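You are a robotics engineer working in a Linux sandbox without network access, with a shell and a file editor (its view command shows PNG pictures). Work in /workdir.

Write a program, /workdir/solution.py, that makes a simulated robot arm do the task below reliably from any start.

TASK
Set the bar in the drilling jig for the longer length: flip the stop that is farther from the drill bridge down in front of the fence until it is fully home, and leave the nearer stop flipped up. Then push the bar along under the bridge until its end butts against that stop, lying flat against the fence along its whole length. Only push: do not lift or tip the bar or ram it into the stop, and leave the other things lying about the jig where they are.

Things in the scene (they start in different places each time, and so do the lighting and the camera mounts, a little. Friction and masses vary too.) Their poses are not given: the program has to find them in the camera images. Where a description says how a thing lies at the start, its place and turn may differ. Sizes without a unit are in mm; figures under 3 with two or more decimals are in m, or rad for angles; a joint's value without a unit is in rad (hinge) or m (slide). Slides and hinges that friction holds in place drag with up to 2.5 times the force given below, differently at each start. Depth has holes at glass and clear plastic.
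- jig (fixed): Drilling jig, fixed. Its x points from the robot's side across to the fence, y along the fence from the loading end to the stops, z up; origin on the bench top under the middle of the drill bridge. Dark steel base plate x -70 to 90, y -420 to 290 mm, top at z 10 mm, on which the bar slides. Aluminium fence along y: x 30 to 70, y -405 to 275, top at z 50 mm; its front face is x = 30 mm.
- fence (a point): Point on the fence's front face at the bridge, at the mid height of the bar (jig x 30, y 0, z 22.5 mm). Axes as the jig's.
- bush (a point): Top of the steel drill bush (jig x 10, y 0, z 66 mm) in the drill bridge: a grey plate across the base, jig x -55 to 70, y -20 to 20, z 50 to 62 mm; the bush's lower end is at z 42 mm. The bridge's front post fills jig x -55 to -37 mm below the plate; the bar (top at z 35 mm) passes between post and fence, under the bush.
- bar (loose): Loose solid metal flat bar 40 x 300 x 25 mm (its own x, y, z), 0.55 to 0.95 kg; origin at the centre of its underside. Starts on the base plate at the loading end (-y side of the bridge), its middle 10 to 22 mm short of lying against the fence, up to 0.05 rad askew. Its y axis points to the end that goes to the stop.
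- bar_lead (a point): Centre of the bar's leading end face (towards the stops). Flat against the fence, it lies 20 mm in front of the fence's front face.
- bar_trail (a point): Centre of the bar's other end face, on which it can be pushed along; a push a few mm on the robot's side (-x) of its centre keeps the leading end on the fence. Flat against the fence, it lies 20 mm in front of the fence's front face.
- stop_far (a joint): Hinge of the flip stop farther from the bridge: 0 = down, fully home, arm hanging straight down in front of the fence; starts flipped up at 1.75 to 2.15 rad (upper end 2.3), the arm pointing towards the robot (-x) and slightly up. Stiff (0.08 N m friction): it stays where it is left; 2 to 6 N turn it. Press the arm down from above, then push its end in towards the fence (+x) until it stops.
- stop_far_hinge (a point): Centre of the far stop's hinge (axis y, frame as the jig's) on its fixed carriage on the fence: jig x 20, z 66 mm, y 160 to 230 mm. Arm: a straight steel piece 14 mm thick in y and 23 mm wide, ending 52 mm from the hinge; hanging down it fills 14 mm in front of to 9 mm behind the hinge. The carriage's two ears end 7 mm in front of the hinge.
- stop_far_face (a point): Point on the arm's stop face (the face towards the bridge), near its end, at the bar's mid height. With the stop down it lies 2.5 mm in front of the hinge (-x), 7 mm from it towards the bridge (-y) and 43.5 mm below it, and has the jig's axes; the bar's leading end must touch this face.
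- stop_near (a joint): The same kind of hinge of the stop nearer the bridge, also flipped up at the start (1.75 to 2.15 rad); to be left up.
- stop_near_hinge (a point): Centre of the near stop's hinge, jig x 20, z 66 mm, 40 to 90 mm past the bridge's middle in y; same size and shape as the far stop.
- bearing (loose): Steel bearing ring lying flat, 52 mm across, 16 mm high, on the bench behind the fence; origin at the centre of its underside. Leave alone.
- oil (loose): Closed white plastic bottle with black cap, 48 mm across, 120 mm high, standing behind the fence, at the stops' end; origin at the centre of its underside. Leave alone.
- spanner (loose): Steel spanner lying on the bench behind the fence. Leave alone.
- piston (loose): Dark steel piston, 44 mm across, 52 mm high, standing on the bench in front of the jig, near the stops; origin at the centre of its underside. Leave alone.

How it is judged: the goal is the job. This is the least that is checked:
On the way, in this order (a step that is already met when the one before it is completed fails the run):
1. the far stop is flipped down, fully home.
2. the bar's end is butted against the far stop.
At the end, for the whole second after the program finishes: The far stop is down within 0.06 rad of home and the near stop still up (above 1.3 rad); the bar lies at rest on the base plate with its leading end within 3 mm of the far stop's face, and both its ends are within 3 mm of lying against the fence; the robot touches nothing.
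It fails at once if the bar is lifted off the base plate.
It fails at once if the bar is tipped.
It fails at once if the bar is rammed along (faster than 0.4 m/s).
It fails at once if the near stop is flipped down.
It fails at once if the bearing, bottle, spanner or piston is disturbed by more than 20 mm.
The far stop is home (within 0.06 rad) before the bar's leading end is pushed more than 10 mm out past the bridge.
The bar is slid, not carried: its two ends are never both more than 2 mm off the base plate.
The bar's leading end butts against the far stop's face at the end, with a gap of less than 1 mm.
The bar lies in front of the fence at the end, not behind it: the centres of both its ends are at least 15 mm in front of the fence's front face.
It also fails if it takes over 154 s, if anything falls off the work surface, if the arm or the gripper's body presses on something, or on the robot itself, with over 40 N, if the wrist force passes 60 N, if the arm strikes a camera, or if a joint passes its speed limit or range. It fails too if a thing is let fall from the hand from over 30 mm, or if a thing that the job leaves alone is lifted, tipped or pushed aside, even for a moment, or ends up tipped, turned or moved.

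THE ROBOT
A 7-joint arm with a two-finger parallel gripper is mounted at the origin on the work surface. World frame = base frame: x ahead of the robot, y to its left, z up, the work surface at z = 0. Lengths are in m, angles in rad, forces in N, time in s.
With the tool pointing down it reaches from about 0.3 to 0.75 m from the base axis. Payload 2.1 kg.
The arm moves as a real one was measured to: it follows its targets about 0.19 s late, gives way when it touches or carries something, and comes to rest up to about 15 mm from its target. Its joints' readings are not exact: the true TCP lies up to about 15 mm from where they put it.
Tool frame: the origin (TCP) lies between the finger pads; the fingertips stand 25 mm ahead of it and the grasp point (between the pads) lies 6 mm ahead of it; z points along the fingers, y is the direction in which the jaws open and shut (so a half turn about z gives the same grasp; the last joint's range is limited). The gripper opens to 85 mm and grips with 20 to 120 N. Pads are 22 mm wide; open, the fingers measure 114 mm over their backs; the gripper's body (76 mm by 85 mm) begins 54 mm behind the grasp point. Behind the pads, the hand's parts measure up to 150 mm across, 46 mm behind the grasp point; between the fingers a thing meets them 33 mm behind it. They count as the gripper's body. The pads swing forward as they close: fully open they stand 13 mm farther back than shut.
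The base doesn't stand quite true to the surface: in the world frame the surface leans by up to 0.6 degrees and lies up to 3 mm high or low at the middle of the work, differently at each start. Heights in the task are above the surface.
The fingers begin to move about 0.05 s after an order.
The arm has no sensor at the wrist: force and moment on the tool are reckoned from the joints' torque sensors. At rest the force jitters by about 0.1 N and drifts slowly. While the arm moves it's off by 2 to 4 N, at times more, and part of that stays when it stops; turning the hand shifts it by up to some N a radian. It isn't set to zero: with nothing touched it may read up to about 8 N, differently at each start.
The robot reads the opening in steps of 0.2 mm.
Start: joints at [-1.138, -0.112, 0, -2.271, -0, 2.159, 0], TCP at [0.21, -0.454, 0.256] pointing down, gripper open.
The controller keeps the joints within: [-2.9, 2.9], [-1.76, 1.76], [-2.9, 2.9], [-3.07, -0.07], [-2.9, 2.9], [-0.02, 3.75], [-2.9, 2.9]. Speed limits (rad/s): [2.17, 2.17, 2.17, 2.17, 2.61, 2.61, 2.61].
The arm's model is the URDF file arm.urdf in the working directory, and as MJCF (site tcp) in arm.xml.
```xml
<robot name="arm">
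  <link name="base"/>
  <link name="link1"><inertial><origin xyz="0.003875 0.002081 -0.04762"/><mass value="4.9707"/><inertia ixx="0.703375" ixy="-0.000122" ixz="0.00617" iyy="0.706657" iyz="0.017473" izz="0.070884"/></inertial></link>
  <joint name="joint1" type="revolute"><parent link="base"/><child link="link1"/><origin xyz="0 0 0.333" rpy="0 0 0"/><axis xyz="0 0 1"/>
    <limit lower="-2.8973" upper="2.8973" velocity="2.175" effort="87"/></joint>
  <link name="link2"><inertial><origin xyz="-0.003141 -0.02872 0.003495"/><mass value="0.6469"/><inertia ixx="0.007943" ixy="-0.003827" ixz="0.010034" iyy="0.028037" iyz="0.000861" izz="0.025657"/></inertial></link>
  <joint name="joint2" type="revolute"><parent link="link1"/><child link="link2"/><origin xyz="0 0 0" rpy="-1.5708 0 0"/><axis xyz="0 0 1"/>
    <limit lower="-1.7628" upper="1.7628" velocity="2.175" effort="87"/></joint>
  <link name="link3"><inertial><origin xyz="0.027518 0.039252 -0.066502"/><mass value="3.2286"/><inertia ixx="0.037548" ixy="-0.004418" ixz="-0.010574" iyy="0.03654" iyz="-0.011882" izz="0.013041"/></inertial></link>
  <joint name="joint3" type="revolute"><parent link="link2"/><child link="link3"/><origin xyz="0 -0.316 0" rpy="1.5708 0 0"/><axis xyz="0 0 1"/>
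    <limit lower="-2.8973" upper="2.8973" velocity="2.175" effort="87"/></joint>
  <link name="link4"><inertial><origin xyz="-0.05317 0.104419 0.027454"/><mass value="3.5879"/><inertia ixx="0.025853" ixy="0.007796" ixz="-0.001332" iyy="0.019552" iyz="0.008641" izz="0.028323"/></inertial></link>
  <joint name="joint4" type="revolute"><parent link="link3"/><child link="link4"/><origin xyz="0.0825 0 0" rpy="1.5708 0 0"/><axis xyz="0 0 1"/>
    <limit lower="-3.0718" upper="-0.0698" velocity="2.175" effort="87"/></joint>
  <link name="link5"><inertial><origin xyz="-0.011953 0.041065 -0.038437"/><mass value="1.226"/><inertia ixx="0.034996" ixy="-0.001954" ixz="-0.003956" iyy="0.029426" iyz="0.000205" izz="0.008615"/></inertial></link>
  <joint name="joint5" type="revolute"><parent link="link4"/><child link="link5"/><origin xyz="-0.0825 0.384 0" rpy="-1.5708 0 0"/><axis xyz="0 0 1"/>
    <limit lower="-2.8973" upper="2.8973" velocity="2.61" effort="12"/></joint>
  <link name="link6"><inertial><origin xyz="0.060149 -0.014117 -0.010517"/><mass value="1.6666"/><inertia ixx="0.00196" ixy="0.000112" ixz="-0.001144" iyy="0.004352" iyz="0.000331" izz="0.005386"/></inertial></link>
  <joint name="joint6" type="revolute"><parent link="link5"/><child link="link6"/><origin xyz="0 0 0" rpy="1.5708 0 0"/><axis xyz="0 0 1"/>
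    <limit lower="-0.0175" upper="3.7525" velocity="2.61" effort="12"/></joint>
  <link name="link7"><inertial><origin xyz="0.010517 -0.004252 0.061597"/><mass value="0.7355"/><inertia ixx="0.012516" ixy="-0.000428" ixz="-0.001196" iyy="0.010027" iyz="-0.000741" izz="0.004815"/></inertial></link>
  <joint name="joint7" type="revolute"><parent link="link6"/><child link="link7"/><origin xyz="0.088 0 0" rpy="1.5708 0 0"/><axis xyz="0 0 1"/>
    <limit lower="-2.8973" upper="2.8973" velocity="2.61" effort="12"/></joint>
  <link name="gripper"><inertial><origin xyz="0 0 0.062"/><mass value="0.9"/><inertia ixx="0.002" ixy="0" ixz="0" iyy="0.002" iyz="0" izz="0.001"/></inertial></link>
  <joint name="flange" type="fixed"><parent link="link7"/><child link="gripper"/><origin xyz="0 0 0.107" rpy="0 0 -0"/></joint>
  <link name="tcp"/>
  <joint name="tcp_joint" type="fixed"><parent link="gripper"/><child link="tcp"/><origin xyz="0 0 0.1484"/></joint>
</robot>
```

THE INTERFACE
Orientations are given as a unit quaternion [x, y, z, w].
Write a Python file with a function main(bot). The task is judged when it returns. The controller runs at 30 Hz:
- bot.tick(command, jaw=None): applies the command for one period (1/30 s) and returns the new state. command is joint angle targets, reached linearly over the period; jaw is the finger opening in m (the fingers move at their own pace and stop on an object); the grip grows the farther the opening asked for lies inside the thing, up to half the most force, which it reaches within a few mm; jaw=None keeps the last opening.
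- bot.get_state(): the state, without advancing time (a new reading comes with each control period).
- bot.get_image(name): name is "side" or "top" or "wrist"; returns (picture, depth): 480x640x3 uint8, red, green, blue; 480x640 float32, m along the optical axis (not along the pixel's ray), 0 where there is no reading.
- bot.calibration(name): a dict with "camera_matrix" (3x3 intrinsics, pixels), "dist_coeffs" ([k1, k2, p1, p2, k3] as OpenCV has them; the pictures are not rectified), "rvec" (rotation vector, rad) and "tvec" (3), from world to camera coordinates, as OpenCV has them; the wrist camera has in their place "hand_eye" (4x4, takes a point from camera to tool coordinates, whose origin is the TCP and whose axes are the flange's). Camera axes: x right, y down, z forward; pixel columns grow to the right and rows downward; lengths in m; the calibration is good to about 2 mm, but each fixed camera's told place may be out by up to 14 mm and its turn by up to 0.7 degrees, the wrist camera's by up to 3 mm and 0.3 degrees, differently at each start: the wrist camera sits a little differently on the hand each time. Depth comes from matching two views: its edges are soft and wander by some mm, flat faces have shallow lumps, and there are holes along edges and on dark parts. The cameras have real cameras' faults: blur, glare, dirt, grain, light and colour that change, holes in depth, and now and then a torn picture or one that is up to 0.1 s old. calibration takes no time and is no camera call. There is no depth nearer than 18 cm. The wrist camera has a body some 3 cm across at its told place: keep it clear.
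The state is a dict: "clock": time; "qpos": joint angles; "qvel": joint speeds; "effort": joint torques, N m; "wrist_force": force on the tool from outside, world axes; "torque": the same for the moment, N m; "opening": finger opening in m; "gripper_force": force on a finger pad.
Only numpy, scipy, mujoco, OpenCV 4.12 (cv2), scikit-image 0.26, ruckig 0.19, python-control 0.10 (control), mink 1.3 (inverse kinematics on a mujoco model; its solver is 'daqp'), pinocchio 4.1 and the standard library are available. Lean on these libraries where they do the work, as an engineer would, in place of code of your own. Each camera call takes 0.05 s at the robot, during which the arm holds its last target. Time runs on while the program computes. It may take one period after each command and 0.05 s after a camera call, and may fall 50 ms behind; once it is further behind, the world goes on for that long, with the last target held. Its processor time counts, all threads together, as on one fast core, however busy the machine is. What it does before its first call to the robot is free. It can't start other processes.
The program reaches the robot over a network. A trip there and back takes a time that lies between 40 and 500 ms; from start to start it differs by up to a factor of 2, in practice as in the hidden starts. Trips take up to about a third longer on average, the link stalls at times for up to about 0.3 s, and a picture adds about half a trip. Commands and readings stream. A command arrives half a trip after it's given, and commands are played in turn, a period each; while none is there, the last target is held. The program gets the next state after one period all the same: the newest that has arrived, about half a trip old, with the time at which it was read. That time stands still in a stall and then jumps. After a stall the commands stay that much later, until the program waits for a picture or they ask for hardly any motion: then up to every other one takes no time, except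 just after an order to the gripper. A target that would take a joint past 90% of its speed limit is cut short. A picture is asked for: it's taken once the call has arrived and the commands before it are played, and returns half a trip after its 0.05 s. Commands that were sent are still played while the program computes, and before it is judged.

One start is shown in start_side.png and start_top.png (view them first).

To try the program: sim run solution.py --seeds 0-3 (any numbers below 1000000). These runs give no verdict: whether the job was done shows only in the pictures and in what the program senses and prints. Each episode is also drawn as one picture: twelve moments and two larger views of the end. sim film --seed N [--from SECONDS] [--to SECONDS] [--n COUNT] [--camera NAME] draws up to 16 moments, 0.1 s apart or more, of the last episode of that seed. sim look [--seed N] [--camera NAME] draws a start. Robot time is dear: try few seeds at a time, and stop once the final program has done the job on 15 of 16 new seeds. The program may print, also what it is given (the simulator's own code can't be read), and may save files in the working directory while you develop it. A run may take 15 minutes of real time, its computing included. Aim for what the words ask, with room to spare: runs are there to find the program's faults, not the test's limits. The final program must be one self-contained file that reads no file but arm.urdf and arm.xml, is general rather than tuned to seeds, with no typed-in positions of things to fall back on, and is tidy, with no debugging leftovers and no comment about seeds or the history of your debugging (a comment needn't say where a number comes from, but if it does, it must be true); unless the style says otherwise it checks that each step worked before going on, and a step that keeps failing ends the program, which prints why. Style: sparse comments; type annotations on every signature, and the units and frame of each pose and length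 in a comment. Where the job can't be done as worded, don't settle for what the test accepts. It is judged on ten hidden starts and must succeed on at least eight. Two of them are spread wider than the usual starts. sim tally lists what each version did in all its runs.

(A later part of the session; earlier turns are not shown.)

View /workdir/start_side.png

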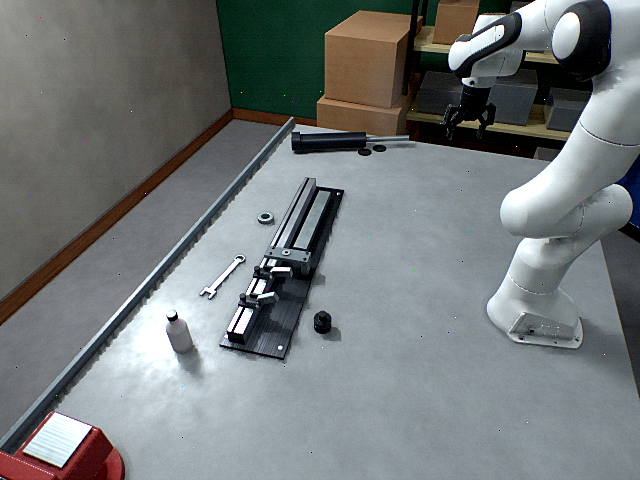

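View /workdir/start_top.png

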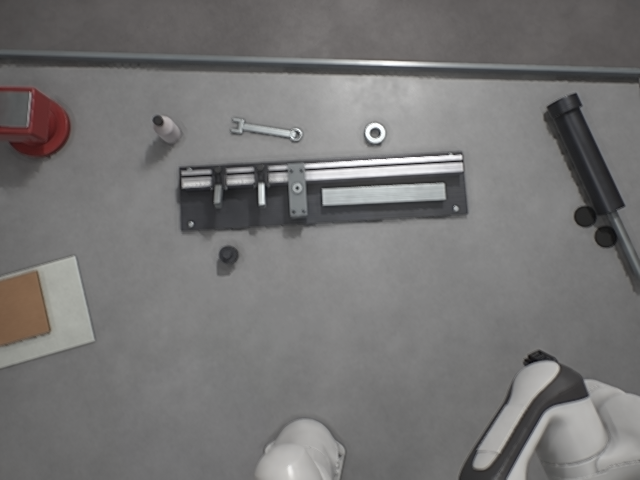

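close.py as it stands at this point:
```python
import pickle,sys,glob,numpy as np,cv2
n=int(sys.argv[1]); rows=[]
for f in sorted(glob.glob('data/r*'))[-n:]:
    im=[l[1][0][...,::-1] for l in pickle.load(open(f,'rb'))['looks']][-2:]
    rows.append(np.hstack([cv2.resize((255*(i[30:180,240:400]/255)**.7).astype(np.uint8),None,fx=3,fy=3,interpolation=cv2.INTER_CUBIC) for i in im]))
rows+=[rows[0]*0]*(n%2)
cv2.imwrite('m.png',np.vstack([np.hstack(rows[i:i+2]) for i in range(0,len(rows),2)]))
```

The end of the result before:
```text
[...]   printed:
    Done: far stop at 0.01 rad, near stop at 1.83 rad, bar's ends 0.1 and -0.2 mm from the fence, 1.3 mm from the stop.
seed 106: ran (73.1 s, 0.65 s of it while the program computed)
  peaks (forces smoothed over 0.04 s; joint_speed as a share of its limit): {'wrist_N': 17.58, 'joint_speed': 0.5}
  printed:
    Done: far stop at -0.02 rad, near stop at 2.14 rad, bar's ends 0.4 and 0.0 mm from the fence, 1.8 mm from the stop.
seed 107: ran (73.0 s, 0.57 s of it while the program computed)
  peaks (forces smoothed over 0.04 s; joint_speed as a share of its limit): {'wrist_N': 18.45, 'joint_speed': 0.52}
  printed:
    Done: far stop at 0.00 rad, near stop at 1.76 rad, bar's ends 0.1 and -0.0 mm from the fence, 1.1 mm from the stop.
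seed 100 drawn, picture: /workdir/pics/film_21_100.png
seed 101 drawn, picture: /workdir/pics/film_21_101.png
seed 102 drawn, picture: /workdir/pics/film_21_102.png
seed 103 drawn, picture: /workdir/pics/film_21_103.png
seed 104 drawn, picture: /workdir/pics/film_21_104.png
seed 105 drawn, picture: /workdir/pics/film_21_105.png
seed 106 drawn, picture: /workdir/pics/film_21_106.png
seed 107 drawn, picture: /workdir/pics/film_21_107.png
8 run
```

```bash
cd /workdir; cat > ends.py <<'E'
import cv2,numpy as np,glob,sys
r=[cv2.imread(glob.glob(f'pics/film_*_{s}.png')[0])[675:1000] for s in range(int(sys.argv[1]),int(sys.argv[1])+8)]
r=[np.hstack([i[:,:600],i[:,690:1070]]) for i in r]
cv2.imwrite('m.png',np.vstack([np.hstack(r[i:i+2]) for i in range(0,8,2)]))
E
python ends.py 100
```

View /workdir/m.png

```bash
cd /workdir; sim film --seed 100 --from 9 --to 24 --n 12 --camera wrist; sim film --seed 104 --from 38 --to 72 --n 16 --camera wrist
```

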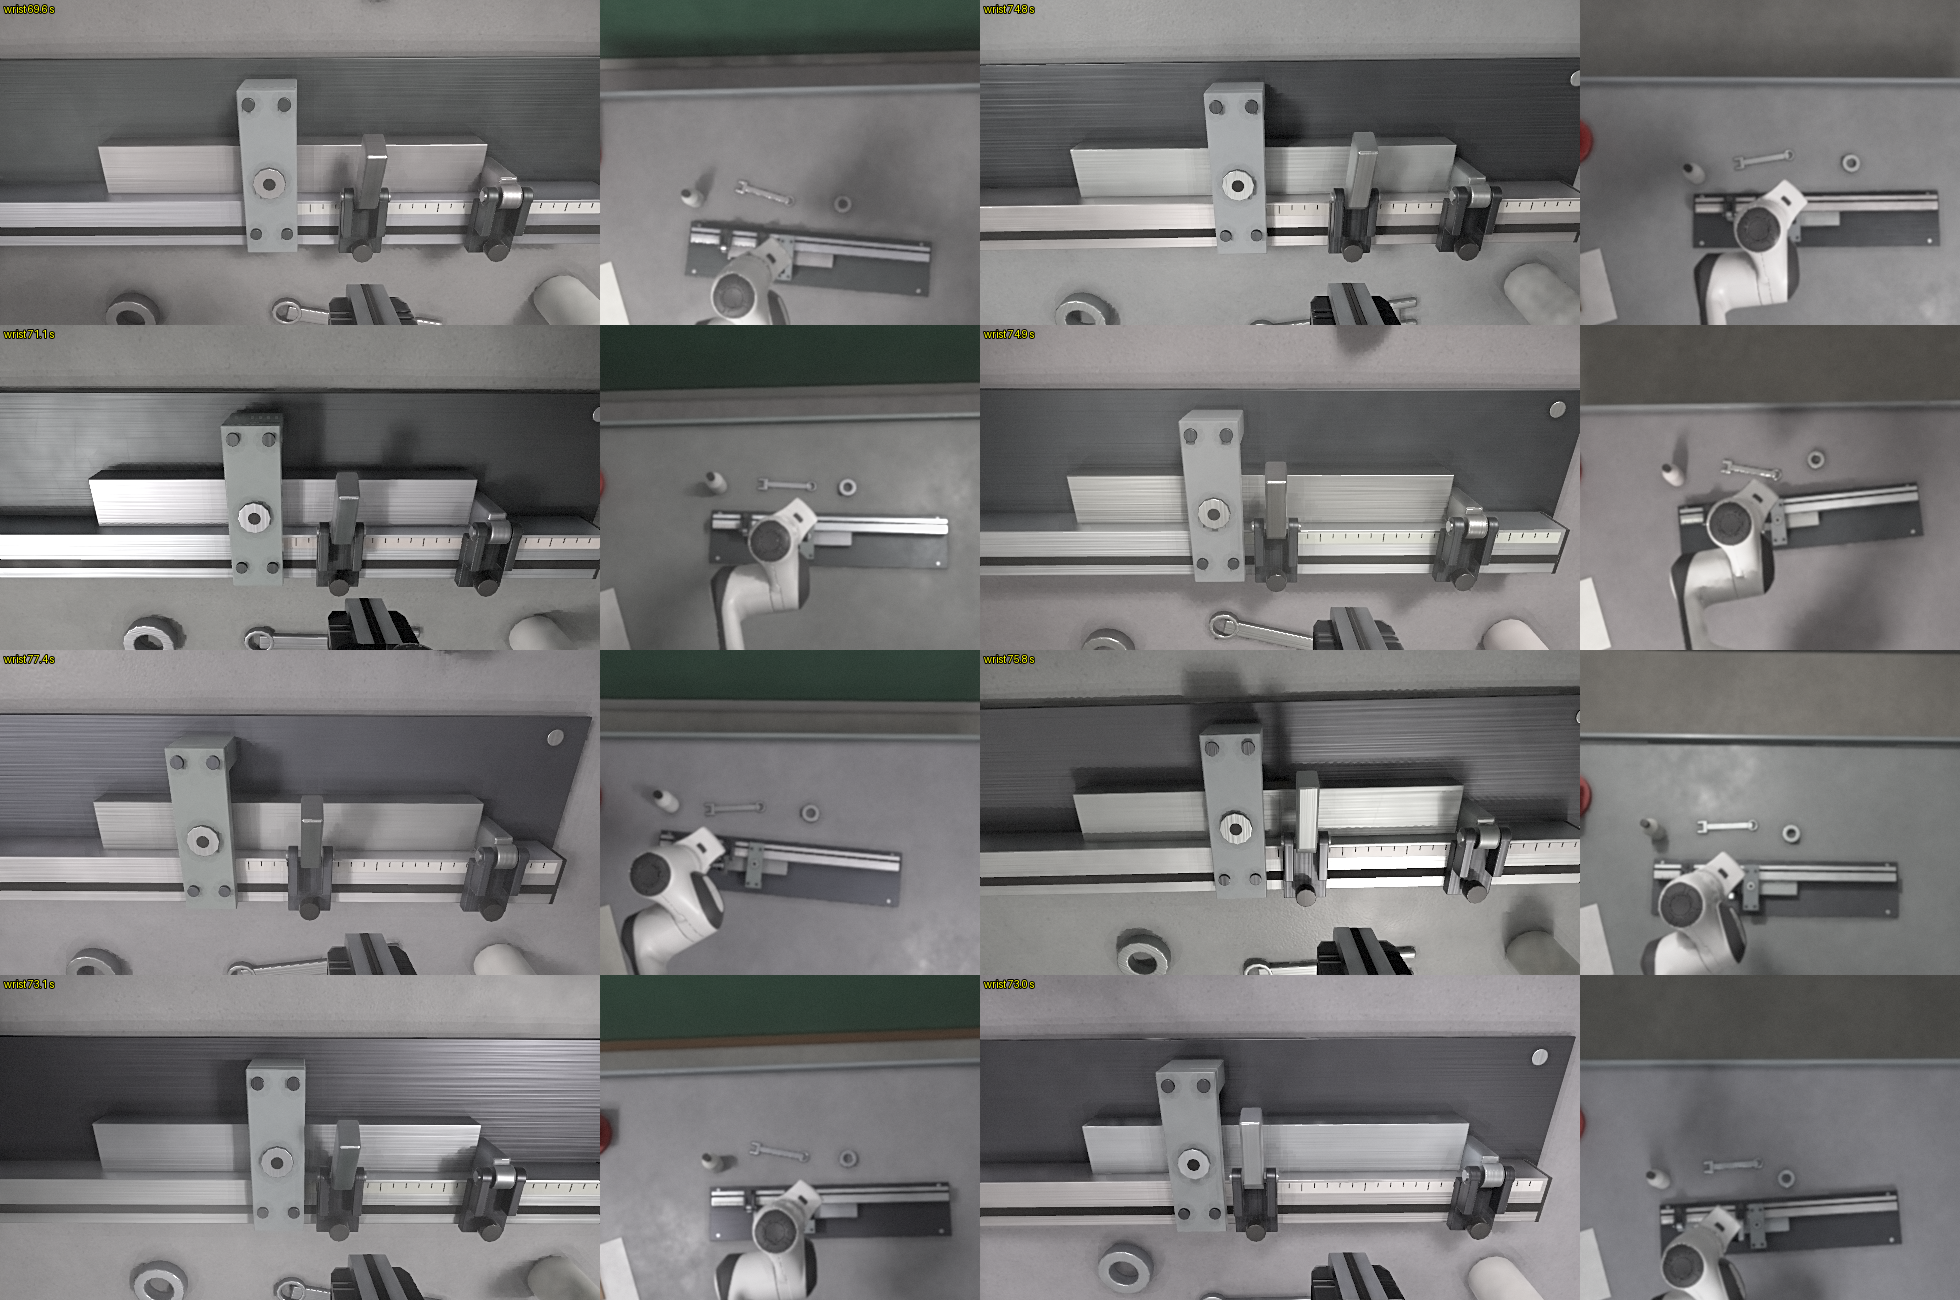

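```text
picture: /workdir/pics/part_0_100.png
picture: /workdir/pics/part_1_104.png
```

View /workdir/pics/part_0_100.png

View /workdir/pics/part_1_104.png

```bash
cd /workdir; sim run solution.py --seeds 108-115 | grep -v drawn; python ends.py 108
```

View /workdir/m.png

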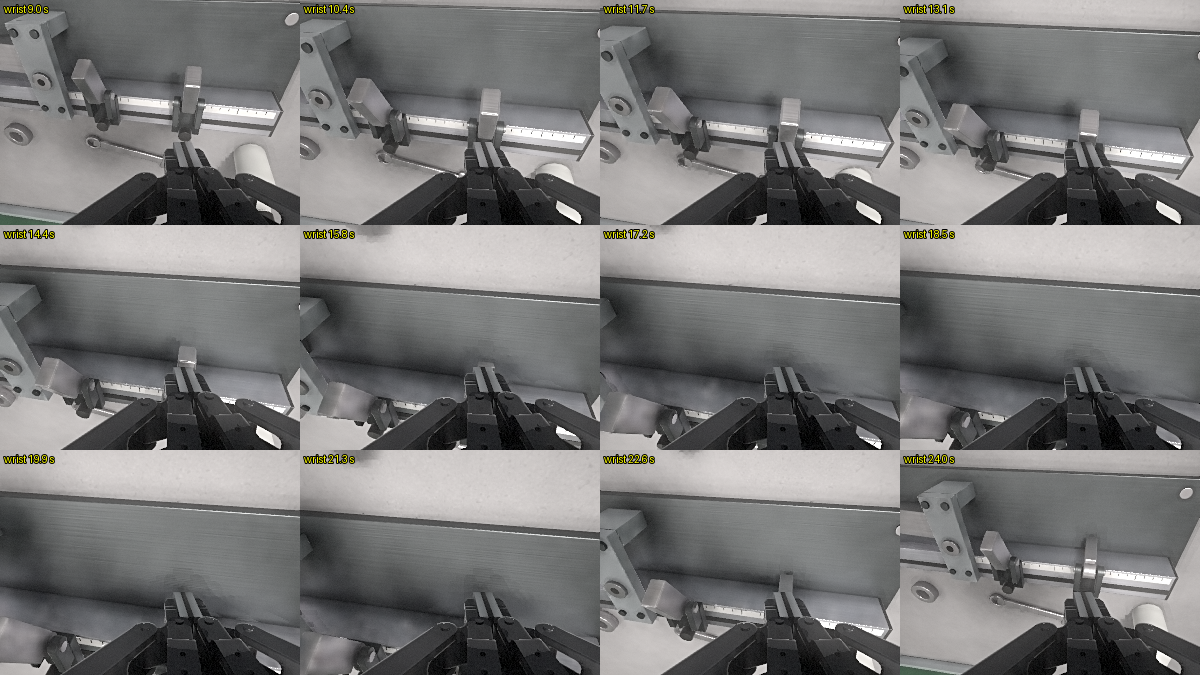

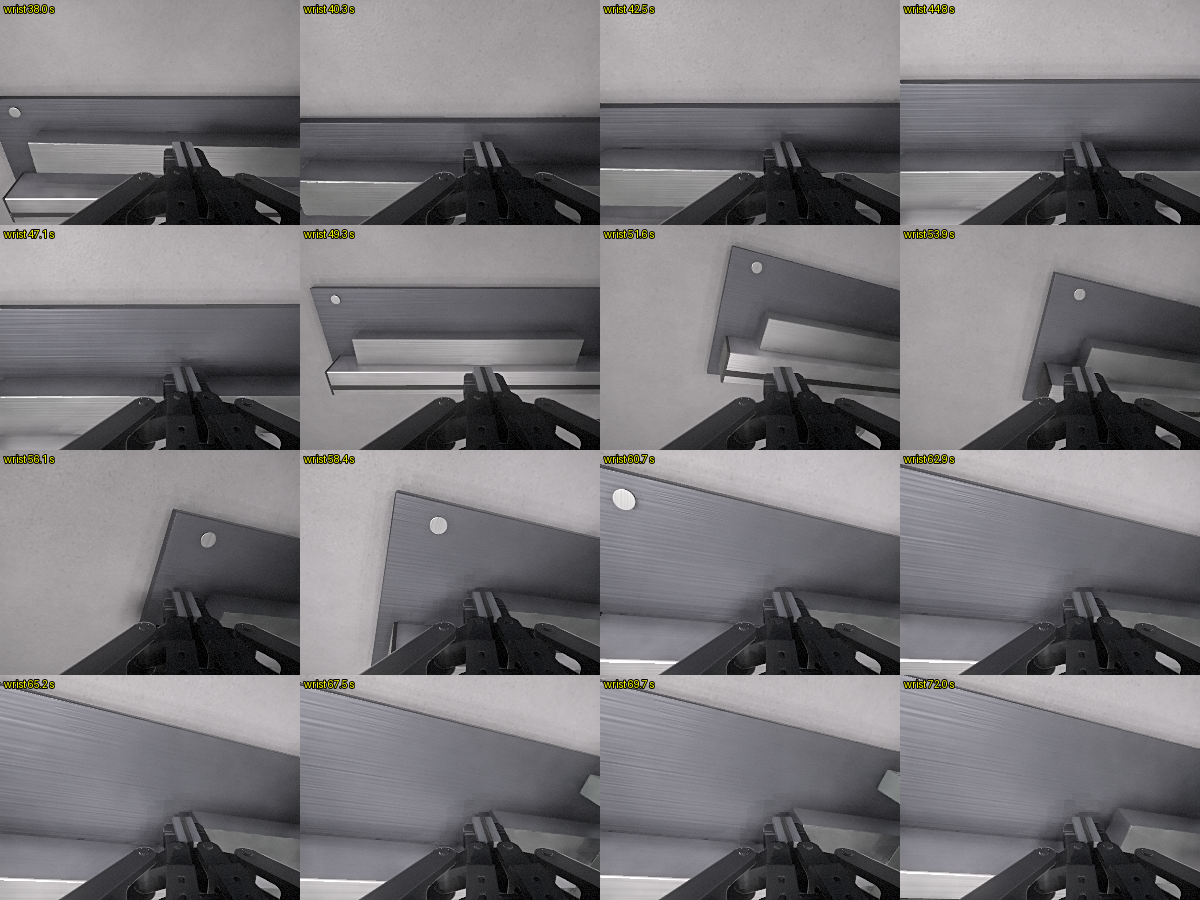

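```text
seed 108: ran (75.7 s, 0.8 s of it while the program computed)
  peaks (forces smoothed over 0.04 s; joint_speed as a share of its limit): {'wrist_N': 16.5, 'joint_speed': 0.53}
  printed:
    Done: far stop at 0.00 rad, near stop at 1.92 rad, bar's ends 0.2 and 0.2 mm from the fence, -0.4 mm from the stop.
seed 109: ran (72.62 s, 0.82 s of it while the program computed)
  peaks (forces smoothed over 0.04 s; joint_speed as a share of its limit): {'wrist_N': 21.48, 'joint_speed': 0.52}
  printed:
    Done: far stop at -0.01 rad, near stop at 2.01 rad, bar's ends 0.3 and -0.0 mm from the fence, -0.6 mm from the stop.
seed 110: ran (74.63 s, 0.49 s of it while the program computed)
  peaks (forces smoothed over 0.04 s; joint_speed as a share of its limit): {'wrist_N': 17.58, 'joint_speed': 0.48}
  printed:
    Done: far stop at -0.01 rad, near stop at 1.78 rad, bar's ends -0.2 and -0.0 mm from the fence, 2.6 mm from the stop.
seed 111: ran (73.0 s, 0.81 s of it while the program computed)
  peaks (forces smoothed over 0.04 s; joint_speed as a share of its limit): {'wrist_N': 16.8, 'joint_speed': 0.48}
  printed:
    Done: far stop at -0.03 rad, near stop at 1.78 rad, bar's ends 0.2 and 0.1 mm from the fence, 0.5 mm from the stop.
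seed 112: ran (78.91 s, 0.43 s of it while the program computed)
  peaks (forces smoothed over 0.04 s; joint_speed as a share of its limit): {'wrist_N': 16.79, 'joint_speed': 0.44}
  printed:
    Done: far stop at 0.02 rad, near stop at 2.14 rad, bar's ends 0.2 and -0.1 mm from the fence, 1.7 mm from the stop.
seed 113: ran (75.34 s, 0.5 s of it while the program computed)
  peaks (forces smoothed over 0.04 s; joint_speed as a share of its limit): {'wrist_N': 16.08, 'joint_speed': 0.44}
  printed:
    Done: far stop at -0.00 rad, near stop at 1.86 rad, bar's ends 0.1 and 0.1 mm from the fence, 1.7 mm from the stop.
seed 114: ran (72.25 s, 0.36 s of it while the program computed)
  peaks (forces smoothed over 0.04 s; joint_speed as a share of its limit): {'wrist_N': 16.9, 'joint_speed': 0.53}
  printed:
    Done: far stop at -0.01 rad, near stop at 1.96 rad, bar's ends 0.1 and -0.2 mm from the fence, -0.7 mm from the stop.
seed 115: ran (72.76 s, 0.47 s of it while the program computed)
  peaks (forces smoothed over 0.04 s; joint_speed as a share of its limit): {'wrist_N': 16.41, 'joint_speed': 0.53}
  printed:
    Done: far stop at -0.01 rad, near stop at 1.93 rad, bar's ends 0.3 and 0.2 mm from the fence, 0.7 mm from the stop.
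8 run
```

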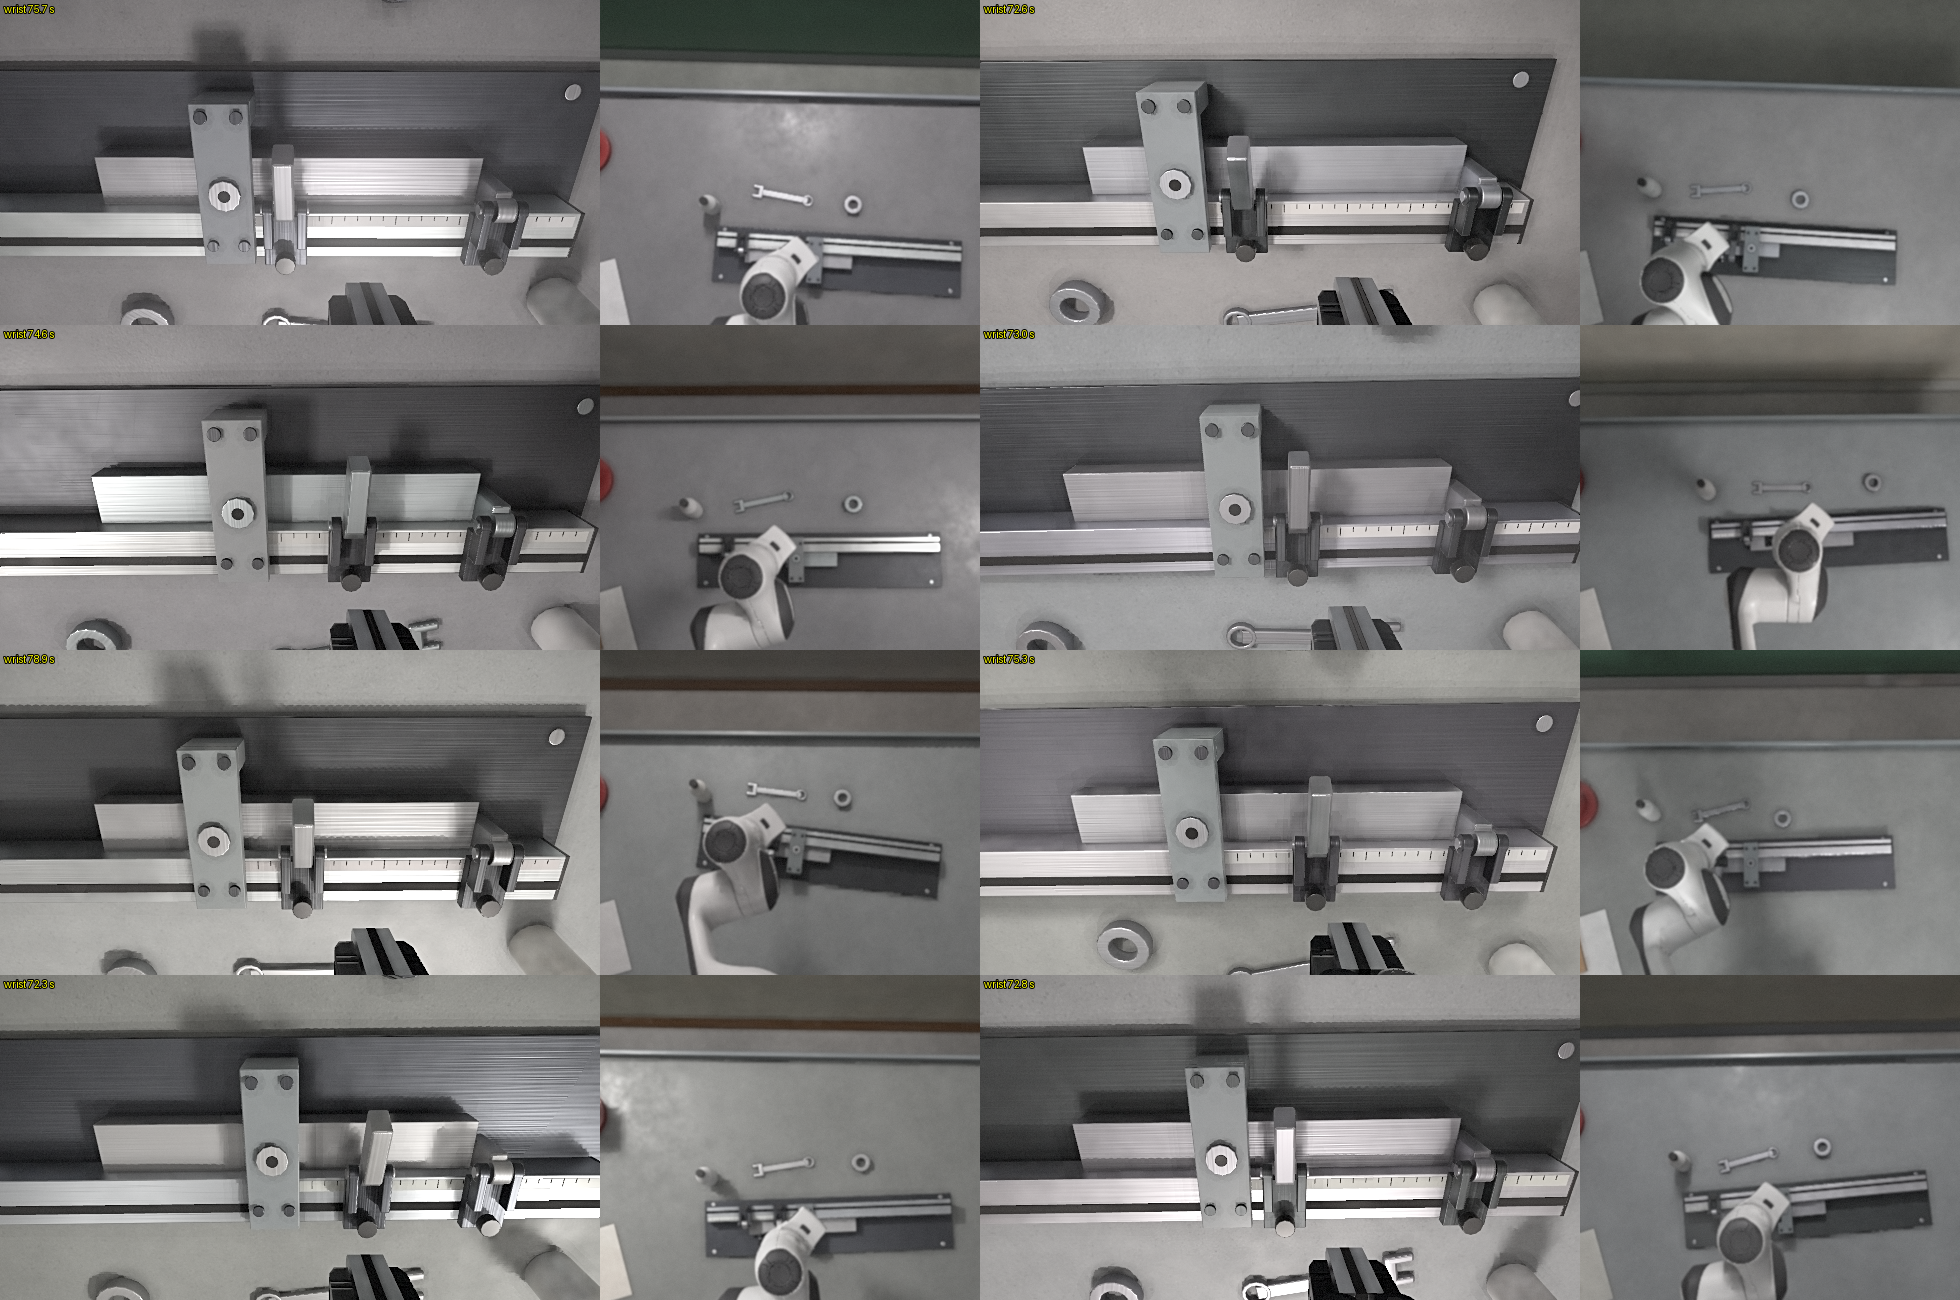

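```bash
cd /workdir; python - <<'E'
import cv2,numpy as np,glob
r=[]
for s in range(100,116):
    i=cv2.imread(glob.glob(f'pics/film_*_{s}.png')[0]); a=i[:225,:300]; b=i[450:675,900:1200]
    r.append(cv2.resize(np.hstack([a[65:200,55:200],b[65:200,55:200]]),None,fx=1.7,fy=1.7,interpolation=cv2.INTER_CUBIC))
cv2.imwrite('m2.png',np.vstack([np.hstack(r[i:i+4]) for i in range(0,16,4)]))
E
cat solution.py hooks.py > dev.py; sim run dev.py --seeds 110 | tail -7; python close.py 1
```

View /workdir/m.png

View /workdir/m2.png

```text
    67.1 back_off tip [   6.18 -118.98   23.26] target [  9.02 -88.31  22.56]
       fit 0.939 [317, 498, 3968] [ -7.97 -14.27  -2.21] [-1.28  0.72 -0.18]
    73.0 look far 190.7 0.003 near 83.9 1.78 bar_y 32.1 gaps lead -0.21 trail 0.17 stop 1.58
    Done: far stop at 0.00 rad, near stop at 1.78 rad, bar's ends -0.2 and 0.2 mm from the fence, 1.6 mm from the stop.
    data/r1799218278716805755.pkl
seed 110 drawn, picture: /workdir/pics/film_30_110.png
1 run
```

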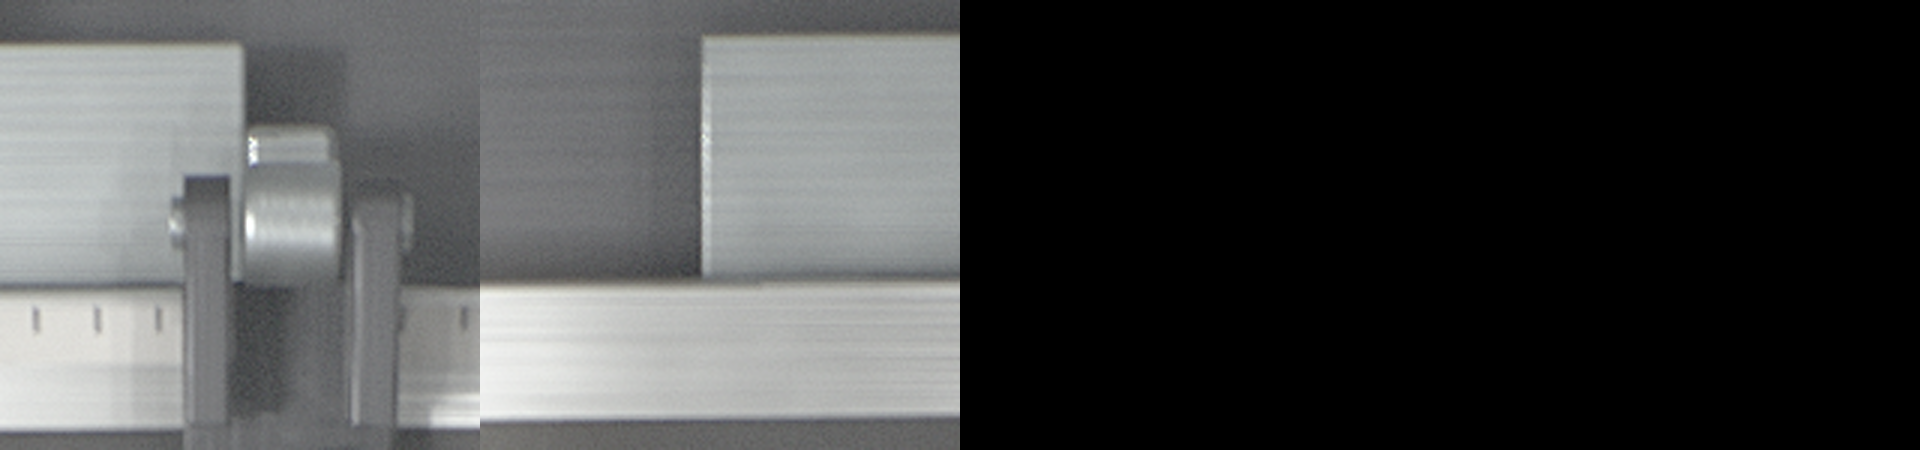

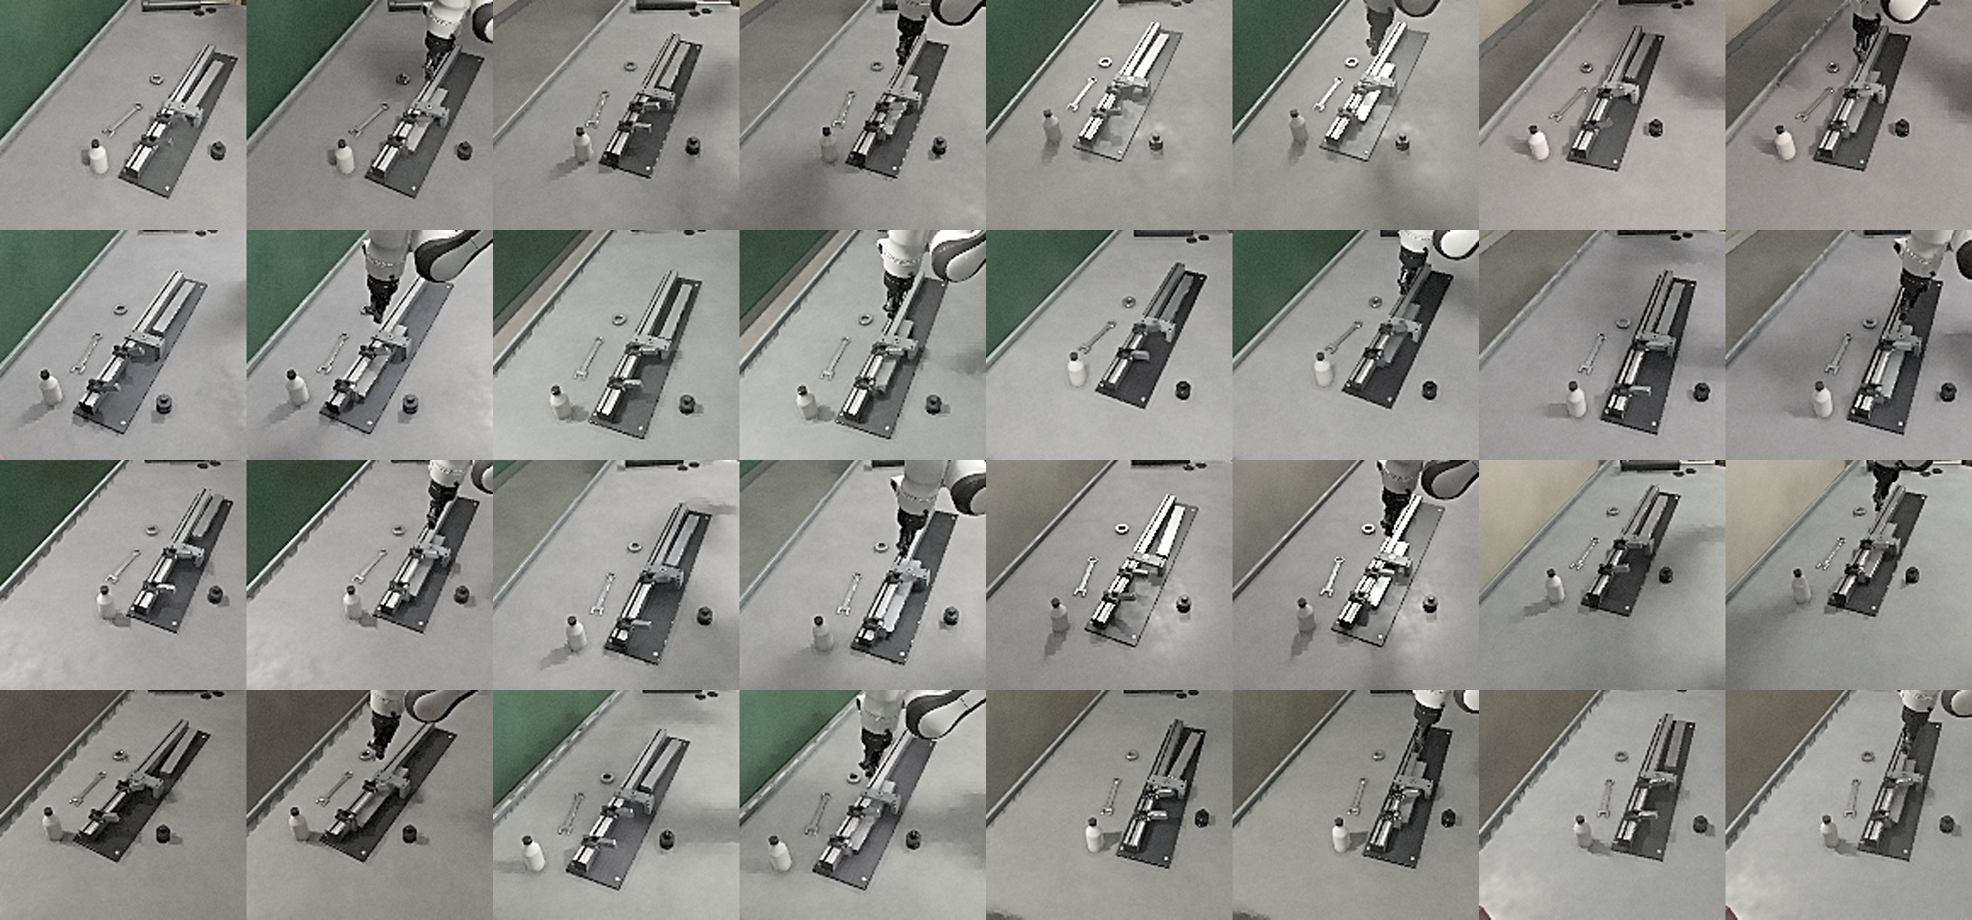

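```bash
cd /workdir; sim tally | tail -25; mkdir -p dev; mv data m.png m2.png fits.pkl $(ls *.py | grep -v '^solution.py') dev/; rm -rf __pycache__; md5sum solution.py; python - <<'E'
import ast
t=ast.parse(open('solution.py').read())
print([f.name for f in ast.walk(t) if isinstance(f,ast.FunctionDef) and (f.returns is None or any(a.annotation is None and a.arg!='self' for a in f.args.args))])
E
ls
```

```text
version 1, grab.py: 2 runs, on seeds 0-1; peak wrist force 0 N, highest fall 0 mm, largest shift of a thing to be left alone 0 mm
version 2, explore.py: 2 runs, on seeds 2-3; peak wrist force 1 N, highest fall 0 mm, largest shift of a thing to be left alone 0 mm
version 3, dev.py: 1 runs, on seeds 2; peak wrist force 20 N, highest fall 0 mm, largest shift of a thing to be left alone 0 mm
version 4, dev.py: 1 runs, on seeds 2; peak wrist force 18 N, highest fall 0 mm, largest shift of a thing to be left alone 0 mm
version 5, dev.py: 4 runs, on seeds 10-13; peak wrist force 18 N, highest fall 0 mm, largest shift of a thing to be left alone 0 mm
version 6, dev0.py: 1 runs, on seeds 20; peak wrist force 16 N, highest fall 0 mm, largest shift of a thing to be left alone 0 mm
version 7, dev1.py: 1 runs, on seeds 3; peak wrist force 22 N, highest fall 0 mm, largest shift of a thing to be left alone 0 mm
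version 8, dev1.py: 1 runs, on seeds 3; peak wrist force 22 N, highest fall 0 mm, largest shift of a thing to be left alone 0 mm
version 9, solution.py as it stands: 16 runs, on seeds 100-115; peak wrist force 22 N, highest fall 0 mm, largest shift of a thing to be left alone 0 mm
version 10, dev.py: 1 runs, on seeds 110; peak wrist force 18 N, highest fall 0 mm, largest shift of a thing to be left alone 0 mm
74bd805978ee51f814044a7affc68ff1  solution.py
[]
arm.urdf
arm.xml
dev
pics
solution.py
start_side.png
start_top.png
```

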